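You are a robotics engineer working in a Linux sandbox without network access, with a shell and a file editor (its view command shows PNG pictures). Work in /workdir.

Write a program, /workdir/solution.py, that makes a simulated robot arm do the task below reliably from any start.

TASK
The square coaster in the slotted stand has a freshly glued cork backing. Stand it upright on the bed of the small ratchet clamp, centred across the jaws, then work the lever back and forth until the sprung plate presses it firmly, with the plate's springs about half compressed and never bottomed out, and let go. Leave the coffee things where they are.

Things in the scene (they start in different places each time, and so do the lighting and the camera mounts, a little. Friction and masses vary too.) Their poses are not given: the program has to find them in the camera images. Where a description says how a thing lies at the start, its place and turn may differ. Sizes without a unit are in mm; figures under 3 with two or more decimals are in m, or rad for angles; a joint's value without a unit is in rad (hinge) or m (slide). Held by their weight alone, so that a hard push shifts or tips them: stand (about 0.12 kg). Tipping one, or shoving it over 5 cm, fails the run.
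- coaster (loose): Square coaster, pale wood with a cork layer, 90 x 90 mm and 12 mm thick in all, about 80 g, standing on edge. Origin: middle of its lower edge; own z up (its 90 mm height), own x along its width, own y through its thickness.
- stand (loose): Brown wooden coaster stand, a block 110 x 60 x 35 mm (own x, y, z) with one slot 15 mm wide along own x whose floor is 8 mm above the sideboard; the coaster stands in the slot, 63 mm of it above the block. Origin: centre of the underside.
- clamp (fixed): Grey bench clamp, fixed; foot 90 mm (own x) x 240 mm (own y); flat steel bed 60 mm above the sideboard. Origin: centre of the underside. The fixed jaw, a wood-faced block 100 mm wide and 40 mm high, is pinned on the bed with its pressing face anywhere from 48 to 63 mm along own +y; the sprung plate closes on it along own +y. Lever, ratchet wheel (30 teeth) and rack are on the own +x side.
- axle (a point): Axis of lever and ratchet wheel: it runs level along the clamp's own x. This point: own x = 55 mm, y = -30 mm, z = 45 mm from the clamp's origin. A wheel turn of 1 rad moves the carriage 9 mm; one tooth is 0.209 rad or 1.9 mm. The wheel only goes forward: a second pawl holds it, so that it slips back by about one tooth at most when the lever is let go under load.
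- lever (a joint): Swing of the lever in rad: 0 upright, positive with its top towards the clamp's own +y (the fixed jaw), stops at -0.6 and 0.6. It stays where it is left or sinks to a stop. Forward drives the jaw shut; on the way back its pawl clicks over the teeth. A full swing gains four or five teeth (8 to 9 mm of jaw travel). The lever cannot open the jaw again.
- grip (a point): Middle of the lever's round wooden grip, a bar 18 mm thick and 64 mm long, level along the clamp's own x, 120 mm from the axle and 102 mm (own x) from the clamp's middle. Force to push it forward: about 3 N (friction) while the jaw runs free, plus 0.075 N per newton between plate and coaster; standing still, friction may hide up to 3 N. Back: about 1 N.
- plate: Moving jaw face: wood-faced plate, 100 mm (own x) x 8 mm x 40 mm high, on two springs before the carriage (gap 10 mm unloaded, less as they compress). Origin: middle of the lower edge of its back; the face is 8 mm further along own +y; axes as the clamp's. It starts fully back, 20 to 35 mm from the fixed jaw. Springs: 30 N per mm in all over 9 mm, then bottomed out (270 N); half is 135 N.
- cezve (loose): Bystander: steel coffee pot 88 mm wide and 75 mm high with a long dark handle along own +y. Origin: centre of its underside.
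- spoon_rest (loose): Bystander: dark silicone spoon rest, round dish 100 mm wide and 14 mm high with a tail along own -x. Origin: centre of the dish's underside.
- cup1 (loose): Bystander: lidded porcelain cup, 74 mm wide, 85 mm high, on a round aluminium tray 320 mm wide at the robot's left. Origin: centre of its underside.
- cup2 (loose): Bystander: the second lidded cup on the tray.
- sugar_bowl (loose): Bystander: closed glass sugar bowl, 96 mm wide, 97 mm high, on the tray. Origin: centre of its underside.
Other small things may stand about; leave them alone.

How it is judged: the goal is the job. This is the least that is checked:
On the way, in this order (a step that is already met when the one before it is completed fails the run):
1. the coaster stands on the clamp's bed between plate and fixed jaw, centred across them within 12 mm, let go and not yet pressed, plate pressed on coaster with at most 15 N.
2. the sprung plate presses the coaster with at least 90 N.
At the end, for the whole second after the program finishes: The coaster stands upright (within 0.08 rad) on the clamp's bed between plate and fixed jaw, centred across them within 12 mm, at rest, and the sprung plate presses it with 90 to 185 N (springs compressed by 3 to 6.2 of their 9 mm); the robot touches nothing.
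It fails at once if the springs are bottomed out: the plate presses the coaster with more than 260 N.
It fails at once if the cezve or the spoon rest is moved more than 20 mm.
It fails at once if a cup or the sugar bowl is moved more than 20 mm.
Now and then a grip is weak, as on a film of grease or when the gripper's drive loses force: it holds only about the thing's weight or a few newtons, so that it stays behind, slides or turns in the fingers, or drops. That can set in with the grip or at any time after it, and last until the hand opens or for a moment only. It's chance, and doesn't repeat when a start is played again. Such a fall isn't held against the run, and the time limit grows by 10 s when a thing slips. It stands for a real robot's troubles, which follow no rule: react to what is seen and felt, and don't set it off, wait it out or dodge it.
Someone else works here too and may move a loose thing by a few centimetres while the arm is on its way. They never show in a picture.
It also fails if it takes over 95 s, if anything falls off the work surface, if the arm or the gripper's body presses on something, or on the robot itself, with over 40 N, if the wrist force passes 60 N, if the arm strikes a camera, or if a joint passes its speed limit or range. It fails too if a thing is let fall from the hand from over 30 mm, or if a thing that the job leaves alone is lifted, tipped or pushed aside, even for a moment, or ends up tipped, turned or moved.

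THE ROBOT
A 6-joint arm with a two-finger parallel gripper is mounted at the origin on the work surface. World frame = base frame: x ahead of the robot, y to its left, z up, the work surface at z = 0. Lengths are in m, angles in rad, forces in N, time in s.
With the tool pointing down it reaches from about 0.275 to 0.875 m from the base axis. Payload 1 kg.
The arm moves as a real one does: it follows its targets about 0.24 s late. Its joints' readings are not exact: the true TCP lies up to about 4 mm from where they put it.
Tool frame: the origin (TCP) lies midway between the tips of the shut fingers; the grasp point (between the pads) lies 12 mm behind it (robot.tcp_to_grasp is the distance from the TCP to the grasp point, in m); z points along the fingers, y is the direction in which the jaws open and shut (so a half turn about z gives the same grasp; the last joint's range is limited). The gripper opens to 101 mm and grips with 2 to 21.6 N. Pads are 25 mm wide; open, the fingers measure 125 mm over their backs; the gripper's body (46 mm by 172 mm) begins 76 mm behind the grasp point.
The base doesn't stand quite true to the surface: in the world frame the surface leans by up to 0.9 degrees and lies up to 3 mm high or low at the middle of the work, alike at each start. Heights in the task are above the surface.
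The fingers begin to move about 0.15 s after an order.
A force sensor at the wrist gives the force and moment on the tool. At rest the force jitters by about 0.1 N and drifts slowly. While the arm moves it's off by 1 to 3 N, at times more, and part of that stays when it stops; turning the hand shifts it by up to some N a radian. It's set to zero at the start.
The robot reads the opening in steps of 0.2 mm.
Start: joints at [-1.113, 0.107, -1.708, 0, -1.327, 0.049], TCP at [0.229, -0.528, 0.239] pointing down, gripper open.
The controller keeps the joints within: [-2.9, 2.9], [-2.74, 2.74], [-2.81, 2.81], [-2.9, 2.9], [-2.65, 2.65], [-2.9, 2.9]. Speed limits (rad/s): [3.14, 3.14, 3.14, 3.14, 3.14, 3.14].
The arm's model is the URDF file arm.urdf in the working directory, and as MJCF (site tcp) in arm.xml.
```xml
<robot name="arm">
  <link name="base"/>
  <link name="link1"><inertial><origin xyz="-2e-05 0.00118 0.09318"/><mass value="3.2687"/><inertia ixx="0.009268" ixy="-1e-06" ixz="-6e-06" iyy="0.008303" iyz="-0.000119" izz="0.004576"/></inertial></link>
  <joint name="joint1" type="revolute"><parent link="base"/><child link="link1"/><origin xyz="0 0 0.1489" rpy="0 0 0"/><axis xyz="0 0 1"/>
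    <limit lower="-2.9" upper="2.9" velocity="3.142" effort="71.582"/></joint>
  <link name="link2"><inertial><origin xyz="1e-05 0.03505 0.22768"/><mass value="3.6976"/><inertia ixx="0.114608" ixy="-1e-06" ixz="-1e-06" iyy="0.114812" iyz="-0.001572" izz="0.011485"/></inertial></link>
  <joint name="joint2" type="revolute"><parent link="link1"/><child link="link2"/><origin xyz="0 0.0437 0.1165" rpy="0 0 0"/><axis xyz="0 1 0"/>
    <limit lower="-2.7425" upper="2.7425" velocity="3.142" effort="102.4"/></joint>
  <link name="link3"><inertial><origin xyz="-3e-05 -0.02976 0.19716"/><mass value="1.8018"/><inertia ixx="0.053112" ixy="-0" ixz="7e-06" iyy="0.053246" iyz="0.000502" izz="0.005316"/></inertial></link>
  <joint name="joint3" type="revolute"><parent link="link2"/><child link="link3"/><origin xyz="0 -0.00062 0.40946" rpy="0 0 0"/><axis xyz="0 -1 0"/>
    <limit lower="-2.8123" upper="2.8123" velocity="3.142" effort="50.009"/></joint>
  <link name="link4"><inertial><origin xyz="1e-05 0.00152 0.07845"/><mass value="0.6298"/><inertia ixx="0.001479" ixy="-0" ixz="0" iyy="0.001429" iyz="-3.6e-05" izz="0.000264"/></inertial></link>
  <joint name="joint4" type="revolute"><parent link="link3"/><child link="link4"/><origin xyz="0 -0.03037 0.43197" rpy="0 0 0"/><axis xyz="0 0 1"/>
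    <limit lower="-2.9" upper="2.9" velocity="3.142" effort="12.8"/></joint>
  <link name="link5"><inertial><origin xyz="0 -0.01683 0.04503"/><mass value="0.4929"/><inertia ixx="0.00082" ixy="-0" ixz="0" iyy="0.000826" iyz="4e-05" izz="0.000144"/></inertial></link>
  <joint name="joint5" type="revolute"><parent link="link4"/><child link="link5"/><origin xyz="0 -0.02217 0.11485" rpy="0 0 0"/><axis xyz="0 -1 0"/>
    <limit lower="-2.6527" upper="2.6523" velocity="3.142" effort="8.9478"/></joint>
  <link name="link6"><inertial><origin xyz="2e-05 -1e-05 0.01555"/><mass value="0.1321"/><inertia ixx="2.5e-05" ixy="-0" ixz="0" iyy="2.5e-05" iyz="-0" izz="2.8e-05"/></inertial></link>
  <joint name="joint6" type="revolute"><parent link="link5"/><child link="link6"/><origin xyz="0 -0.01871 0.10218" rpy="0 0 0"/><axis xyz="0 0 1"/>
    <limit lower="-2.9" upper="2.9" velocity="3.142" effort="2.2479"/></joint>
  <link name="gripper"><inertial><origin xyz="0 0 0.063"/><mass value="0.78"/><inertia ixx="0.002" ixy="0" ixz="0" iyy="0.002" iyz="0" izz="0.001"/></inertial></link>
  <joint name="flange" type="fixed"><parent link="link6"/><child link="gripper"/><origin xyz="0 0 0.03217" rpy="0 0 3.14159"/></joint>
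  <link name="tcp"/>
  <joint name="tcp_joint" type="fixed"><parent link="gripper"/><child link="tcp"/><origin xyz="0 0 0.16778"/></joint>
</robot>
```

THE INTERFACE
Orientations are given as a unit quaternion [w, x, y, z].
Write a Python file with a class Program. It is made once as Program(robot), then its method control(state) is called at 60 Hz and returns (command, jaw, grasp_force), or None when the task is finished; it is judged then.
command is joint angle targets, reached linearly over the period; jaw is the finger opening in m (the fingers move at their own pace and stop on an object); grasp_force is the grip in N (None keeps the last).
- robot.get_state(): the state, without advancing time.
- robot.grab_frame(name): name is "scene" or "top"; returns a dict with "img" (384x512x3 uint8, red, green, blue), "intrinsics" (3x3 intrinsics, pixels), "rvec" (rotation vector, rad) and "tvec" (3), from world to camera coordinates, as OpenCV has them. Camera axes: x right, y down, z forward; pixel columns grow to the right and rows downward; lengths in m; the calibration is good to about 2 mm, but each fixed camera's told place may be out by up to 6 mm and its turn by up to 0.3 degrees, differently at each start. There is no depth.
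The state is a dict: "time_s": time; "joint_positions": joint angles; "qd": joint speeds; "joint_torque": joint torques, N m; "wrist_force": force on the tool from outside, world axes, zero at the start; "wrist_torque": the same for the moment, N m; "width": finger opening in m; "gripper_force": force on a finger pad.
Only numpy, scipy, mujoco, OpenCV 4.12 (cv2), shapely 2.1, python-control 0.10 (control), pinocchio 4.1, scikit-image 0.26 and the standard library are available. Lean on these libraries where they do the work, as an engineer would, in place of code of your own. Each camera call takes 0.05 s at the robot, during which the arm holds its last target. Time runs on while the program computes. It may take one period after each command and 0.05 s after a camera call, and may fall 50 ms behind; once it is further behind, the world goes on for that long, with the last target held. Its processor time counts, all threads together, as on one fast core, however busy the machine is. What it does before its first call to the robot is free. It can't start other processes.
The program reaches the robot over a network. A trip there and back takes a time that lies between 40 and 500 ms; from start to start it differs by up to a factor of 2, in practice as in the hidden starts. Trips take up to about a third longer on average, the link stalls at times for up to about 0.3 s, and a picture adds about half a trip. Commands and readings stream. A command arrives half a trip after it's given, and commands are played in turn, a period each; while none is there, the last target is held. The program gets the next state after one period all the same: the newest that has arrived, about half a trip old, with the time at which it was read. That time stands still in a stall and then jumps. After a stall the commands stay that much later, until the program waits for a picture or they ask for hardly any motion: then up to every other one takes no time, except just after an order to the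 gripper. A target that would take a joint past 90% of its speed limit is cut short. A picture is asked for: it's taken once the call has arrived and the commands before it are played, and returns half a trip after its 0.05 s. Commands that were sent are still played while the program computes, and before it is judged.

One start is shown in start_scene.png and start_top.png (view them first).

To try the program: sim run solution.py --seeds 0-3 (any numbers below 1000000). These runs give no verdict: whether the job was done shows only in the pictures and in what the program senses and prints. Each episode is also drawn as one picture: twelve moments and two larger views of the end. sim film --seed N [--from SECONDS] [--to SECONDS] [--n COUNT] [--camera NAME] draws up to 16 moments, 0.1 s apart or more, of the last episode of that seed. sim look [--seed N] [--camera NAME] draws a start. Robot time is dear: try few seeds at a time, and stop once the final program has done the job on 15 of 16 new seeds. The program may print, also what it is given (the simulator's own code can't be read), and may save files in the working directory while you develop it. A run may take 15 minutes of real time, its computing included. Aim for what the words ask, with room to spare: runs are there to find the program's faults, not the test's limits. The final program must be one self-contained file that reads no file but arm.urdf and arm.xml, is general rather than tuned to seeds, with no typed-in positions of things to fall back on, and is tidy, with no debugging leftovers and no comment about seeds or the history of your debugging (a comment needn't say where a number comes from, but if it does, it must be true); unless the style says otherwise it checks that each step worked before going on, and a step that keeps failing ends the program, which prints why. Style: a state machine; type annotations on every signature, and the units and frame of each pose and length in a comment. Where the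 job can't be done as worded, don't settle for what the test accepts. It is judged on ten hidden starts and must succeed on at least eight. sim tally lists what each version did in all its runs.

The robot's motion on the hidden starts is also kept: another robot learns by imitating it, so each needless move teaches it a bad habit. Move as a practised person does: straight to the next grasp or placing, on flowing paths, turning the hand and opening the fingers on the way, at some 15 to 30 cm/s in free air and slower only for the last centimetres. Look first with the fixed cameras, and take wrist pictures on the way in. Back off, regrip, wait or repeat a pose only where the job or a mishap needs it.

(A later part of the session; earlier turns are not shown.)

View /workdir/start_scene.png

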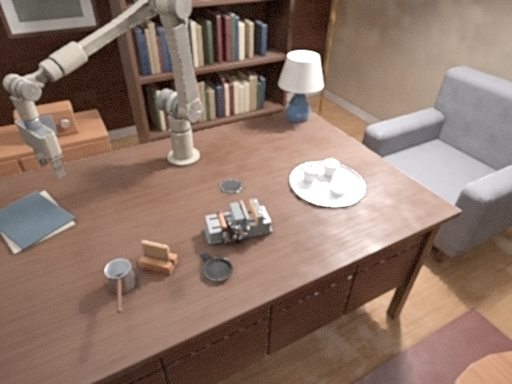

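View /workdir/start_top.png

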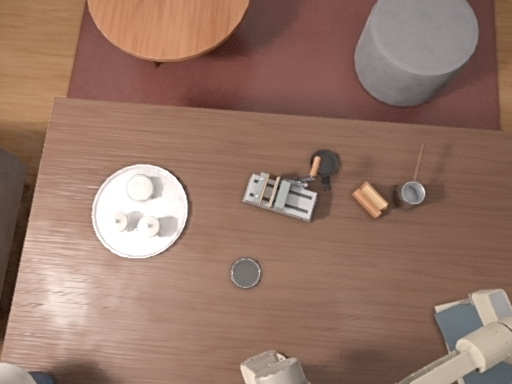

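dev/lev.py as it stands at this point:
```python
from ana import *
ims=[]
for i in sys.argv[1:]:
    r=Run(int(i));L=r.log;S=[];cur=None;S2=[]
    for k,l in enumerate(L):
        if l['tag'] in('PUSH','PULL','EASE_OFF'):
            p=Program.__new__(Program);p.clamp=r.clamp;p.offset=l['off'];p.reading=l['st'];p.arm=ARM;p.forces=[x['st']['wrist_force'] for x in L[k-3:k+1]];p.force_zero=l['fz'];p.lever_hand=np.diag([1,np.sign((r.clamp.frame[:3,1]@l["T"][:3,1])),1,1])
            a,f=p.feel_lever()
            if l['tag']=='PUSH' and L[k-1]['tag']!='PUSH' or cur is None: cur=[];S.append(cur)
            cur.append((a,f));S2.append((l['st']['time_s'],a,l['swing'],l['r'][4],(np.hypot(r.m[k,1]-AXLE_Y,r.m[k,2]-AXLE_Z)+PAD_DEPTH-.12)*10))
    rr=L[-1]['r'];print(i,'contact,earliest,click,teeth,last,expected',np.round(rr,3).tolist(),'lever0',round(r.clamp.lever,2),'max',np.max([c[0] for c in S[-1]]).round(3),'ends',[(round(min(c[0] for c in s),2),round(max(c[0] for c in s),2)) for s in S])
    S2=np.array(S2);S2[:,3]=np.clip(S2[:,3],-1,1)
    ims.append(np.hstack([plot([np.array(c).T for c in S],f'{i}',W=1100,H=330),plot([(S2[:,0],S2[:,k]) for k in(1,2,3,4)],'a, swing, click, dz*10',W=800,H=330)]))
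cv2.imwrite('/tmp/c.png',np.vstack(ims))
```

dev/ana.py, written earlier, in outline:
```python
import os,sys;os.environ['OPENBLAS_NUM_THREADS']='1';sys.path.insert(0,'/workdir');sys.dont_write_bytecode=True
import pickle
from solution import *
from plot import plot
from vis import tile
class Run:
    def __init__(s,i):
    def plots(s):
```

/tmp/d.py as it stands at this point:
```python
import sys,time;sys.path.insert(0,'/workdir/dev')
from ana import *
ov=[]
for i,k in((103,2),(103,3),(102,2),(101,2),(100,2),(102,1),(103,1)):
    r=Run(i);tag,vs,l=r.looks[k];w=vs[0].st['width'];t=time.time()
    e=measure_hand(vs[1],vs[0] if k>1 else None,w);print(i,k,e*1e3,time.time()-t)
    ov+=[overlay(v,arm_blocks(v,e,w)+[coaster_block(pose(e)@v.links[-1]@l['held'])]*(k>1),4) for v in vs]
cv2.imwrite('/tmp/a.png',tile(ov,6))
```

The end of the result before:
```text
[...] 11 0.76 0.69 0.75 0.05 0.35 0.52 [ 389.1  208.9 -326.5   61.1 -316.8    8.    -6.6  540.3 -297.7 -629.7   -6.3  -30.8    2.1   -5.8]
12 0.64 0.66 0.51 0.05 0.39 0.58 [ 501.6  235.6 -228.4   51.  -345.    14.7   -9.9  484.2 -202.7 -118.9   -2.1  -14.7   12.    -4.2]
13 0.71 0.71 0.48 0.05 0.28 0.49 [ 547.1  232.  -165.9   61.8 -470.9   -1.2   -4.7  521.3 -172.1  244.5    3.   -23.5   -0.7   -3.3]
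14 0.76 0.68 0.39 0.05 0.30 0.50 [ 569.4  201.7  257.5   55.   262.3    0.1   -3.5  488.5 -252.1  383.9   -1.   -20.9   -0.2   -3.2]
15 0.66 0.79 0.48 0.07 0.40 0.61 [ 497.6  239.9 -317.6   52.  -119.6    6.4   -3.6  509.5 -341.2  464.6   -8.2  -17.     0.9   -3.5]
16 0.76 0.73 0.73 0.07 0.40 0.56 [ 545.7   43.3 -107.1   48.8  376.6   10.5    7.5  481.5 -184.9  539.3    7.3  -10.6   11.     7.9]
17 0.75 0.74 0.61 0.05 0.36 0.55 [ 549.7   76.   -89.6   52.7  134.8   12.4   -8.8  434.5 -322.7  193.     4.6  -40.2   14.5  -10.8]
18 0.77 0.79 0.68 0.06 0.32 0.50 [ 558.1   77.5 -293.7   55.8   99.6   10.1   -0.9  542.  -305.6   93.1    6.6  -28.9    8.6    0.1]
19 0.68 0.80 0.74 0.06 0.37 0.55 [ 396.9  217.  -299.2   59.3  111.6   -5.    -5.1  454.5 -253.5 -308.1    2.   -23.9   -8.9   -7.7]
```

```bash
cd /workdir; sim run dev/wrap.py --seeds 0-3 | grep -v drawn; python dev/ana.py 104 105 106 107; python dev/lev.py 104 105 106 107
```

View /tmp/c.png

View /tmp/a.png

```text
seed 0: ran (24.48 s, 0.57 s of it while the program computed)
  peaks (forces smoothed over 0.04 s; joint_speed as a share of its limit): {'wrist_N': 15.94, 'joint_speed': 0.5}
  printed:
    8.1 s: the coaster missed the gap
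    The plate presses with about 128 N.
    id 106 APPROACH@0.0 GRASP@2.4 CARRY@3.8 INSERT@6.0 RELEASE@10.9 TAKE_LEVER@11.2 PULL@13.1 PUSH@13.9 PULL@15.0 PUSH@16.0 PULL@17.1 PUSH@18.1 PULL@19.3 PUSH@20.4 EASE_OFF@21.6 LEAVE@22.4 DONE@23.1
seed 1: ran (6.27 s, 0.47 s of it while the program computed)
  peaks (forces smoothed over 0.04 s; joint_speed as a share of its limit): {'wrist_N': 1.78, 'joint_speed': 0.24}
  printed:
    4.9 s: the coaster slipped out of the fingers
    Gave up in FIND_COASTER: the coaster is lost
    id 107 APPROACH@0.0 GRASP@2.7 CARRY@4.3 FIND_COASTER@4.9
seed 2: ran (25.57 s, 0.53 s of it while the program computed)
  peaks (forces smoothed over 0.04 s; joint_speed as a share of its limit): {'wrist_N': 16.99, 'joint_speed': 0.53}
  printed:
    8.4 s: the coaster missed the gap
    The plate presses with about 146 N.
    id 104 APPROACH@0.0 GRASP@2.2 CARRY@3.8 INSERT@6.2 RELEASE@11.2 TAKE_LEVER@11.5 PUSH@13.7 PULL@14.7 PUSH@15.8 PULL@16.8 PUSH@17.9 PULL@19.4 PUSH@20.6 EASE_OFF@22.5 LEAVE@23.4 DONE@24.2
seed 3: ran (19.75 s, 0.46 s of it while the program computed)
  peaks (forces smoothed over 0.04 s; joint_speed as a share of its limit): {'wrist_N': 14.55, 'joint_speed': 0.46}
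  printed:
    The plate presses with about 116 N.
    id 105 APPROACH@0.0 GRASP@2.5 CARRY@4.1 INSERT@6.5 RELEASE@8.9 TAKE_LEVER@9.3 PUSH@11.4 PULL@12.3 PUSH@13.4 PULL@14.4 PUSH@15.5 EASE_OFF@16.8 LEAVE@17.6 DONE@18.4
4 run
104 jaw 58.04529929356328 skew [-4.4  2.1  0. ] [-4.3  5.3  0. ]
   APPROACH off [ 0.  -3.4 -0. ] held [0. 0. 0.] z 0.1395 0.1299
   INSERT off [ 5.1 -5.1  1.8] held [-6.9  0.  45. ] z 0.1925 0.1923
   INSERT off [ 4.9 -6.5 -1.9] held [-18.4   0.   47.2] z 0.1405 0.1428
105 jaw 53.657486293999845 skew [ 5.2 -0.1  0. ] [2.1 5.3 0. ]
   APPROACH off [-3.9 -5.2 -0. ] held [0. 0. 0.] z 0.135 0.1277
   INSERT off [ 1.1 -5.5  2.4] held [-2.1  0.  52.1] z 0.1944 0.1928
106 jaw 60.67857005505374 skew [-15.    5.7   0. ] [-15.1   2.8   0. ]
   APPROACH off [-7.  -1.1  0. ] held [0. 0. 0.] z 0.1411 0.1311
   INSERT off [ 3.1 -2.9  5.8] held [-4.7  0.  52.6] z 0.1926 0.1923
   INSERT off [ 3.3 -1.6  2.9] held [-9.6  0.  52.8] z 0.1364 0.1377
107 jaw 54.38468498296389 skew [  9.7 -11.7   0. ] [  8.4 -13.    0. ]
   APPROACH off [-7.1 10.4  0. ] held [0. 0. 0.] z 0.137 0.1292
104 contact,earliest,click,teeth,last,expected [1.709, 1.701, -0.01, 11.0, -0.01, 1.677] lever0 -0.43 max 0.111 ends [(-0.5, 0.52), (-0.47, 0.51), (-0.46, 0.55), (-0.46, 0.11)]
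105 contact,earliest,click,teeth,last,expected [1.461, 1.453, 0.03, 8.0, 0.239, 1.309] lever0 -0.31 max 0.363 ends [(-0.36, 0.5), (-0.49, 0.5), (-0.49, 0.36)]
106 contact,earliest,click,teeth,last,expected [2.669, 2.661, 0.03, 15.0, 0.03, 2.677] lever0 0.27 max 0.138 ends [(-0.19, 0.26), (-0.5, 0.5), (-0.48, 0.49), (-0.48, 0.5), (-0.48, 0.14)]
Traceback (most recent call last):
  File "/workdir/dev/lev.py", line 11, in <module>
    rr=L[-1]['r'];print(i,'contact,earliest,click,teeth,last,expected',np.round(rr,3).tolist(),'lever0',round(r.clamp.lever,2),'max',np.max([c[0] for c in S[-1]]).round(3),'ends',[(round(min(c[0] for c in s),2),round(max(c[0] for c in s),2)) for s in S])
                                                                       ~~~~~~~~^^^^^^
TypeError: unsupported operand type(s) for *: 'NoneType' and 'float'
```

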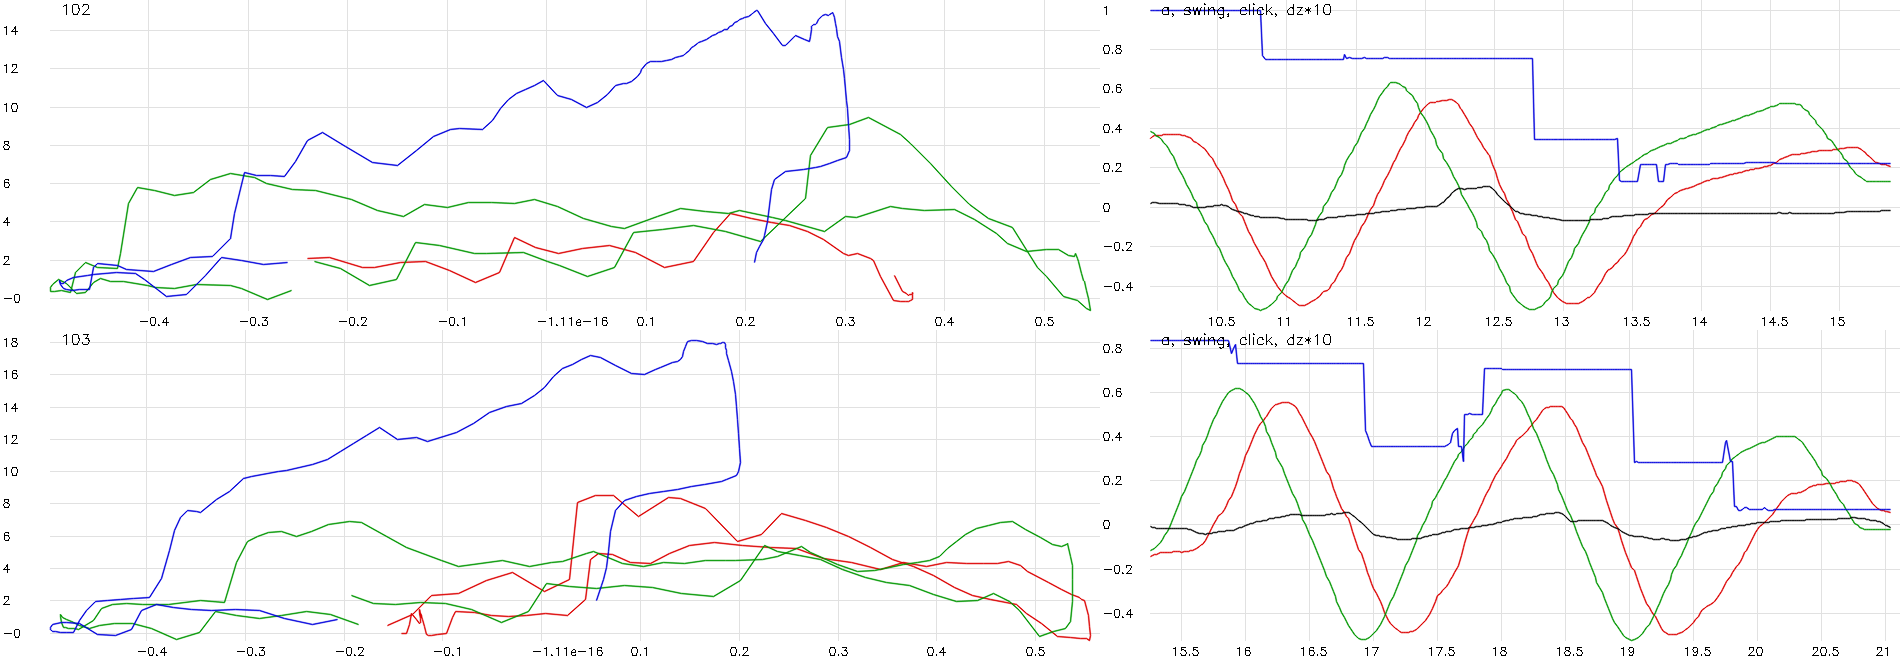

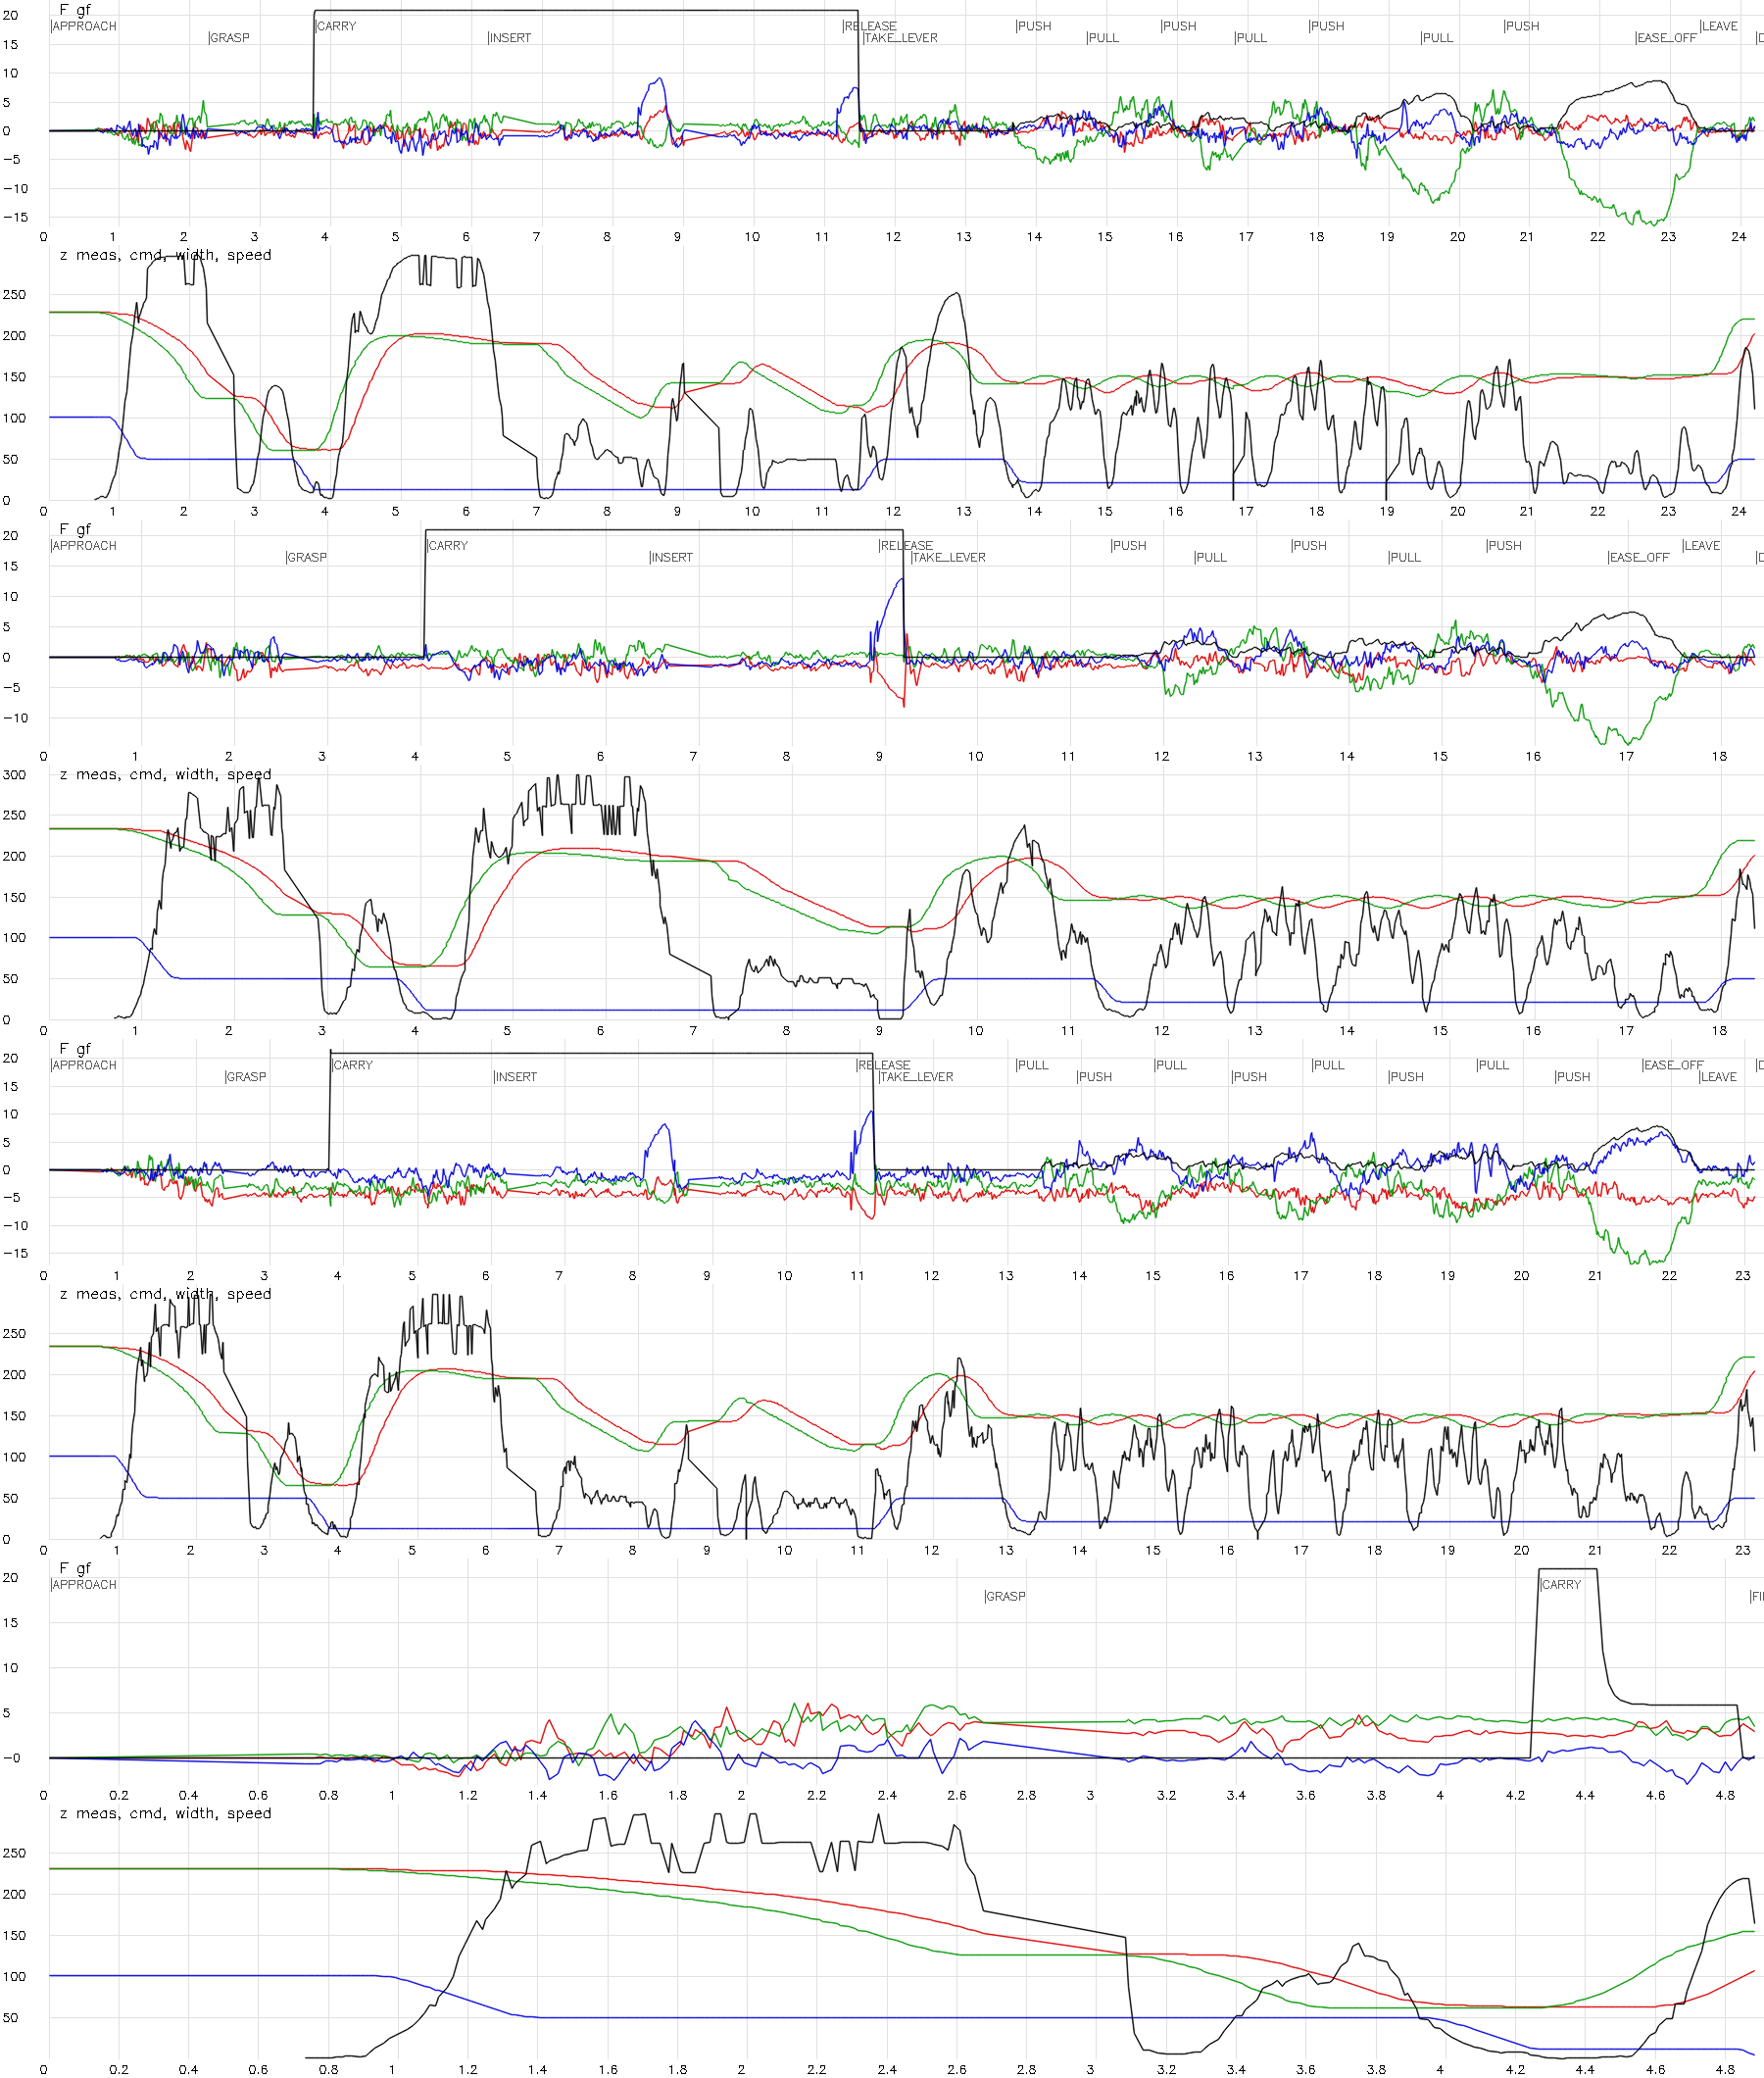

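```bash
cd /workdir; python dev/lev.py 104 105 106 >/dev/null; cat > /tmp/d.py <<'E'
import sys,time;sys.path.insert(0,'/workdir/dev')
from ana import *
ov=[]
for i,k in((104,2),(104,3),(106,2),(106,3),(105,2),(103,2),(102,2)):
    r=Run(i);tag,vs,l=r.looks[k];w=vs[0].st['width'];t=time.time()
    e=measure_hand(vs[1],vs[0],w);H=[x for x in r.log if x['tag']=='CARRY'][0]['held']
    s=measure_slip(vs,e,w,H,lambda v:r.clamp.blocks(v)[-2:]);s1=measure_slip(vs[1:],e,w,H,lambda v:r.clamp.blocks(v)[-2:]);print(i,k,e*1e3,s*1e3,s1*1e3)
    v=vs[1];ov+=[overlay(v,hiding(arm_blocks(v,e,w)+r.clamp.blocks(v)[-2:])+[coaster_block(pose(e)@v.links[-1]@h)],9) for h in(H,slipped(H,s))]
cv2.imwrite('/tmp/a.png',tile(ov,7))
E
python /tmp/d.py
```

View /tmp/a.png

View /tmp/c.png

```text
104 2 [ 5.1 -5.1  1.8] [   3.8   -8.1 -164.5] [   3.8   -8.1 -164.5]
104 3 [ 4.9 -6.5 -1.9] [  -4.3   -7.8 -132.8] [  -3.8   -4.6 -138.9]
106 2 [ 3.1 -2.9  5.8] [ -0.8  -1.3 -60.8] [ -1.2  -1.3 -81. ]
106 3 [ 3.3 -1.6  2.9] [-4.6 -2.9 32.3] [  0.3 -11.1  15.9]
105 2 [ 1.1 -5.5  2.4] [ -2.1  -1.9 -19.7] [ -2.1  -1.9 -19.7]
103 2 [ 0.1 -2.9  2.8] [ 3.4 -0.9 49.9] [ 2.8 -0.5 62.2]
102 2 [-3.7 -8.2 -0.3] [ -3.8   2.  -34.8] [ -3.8   2.  -34.8]
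```

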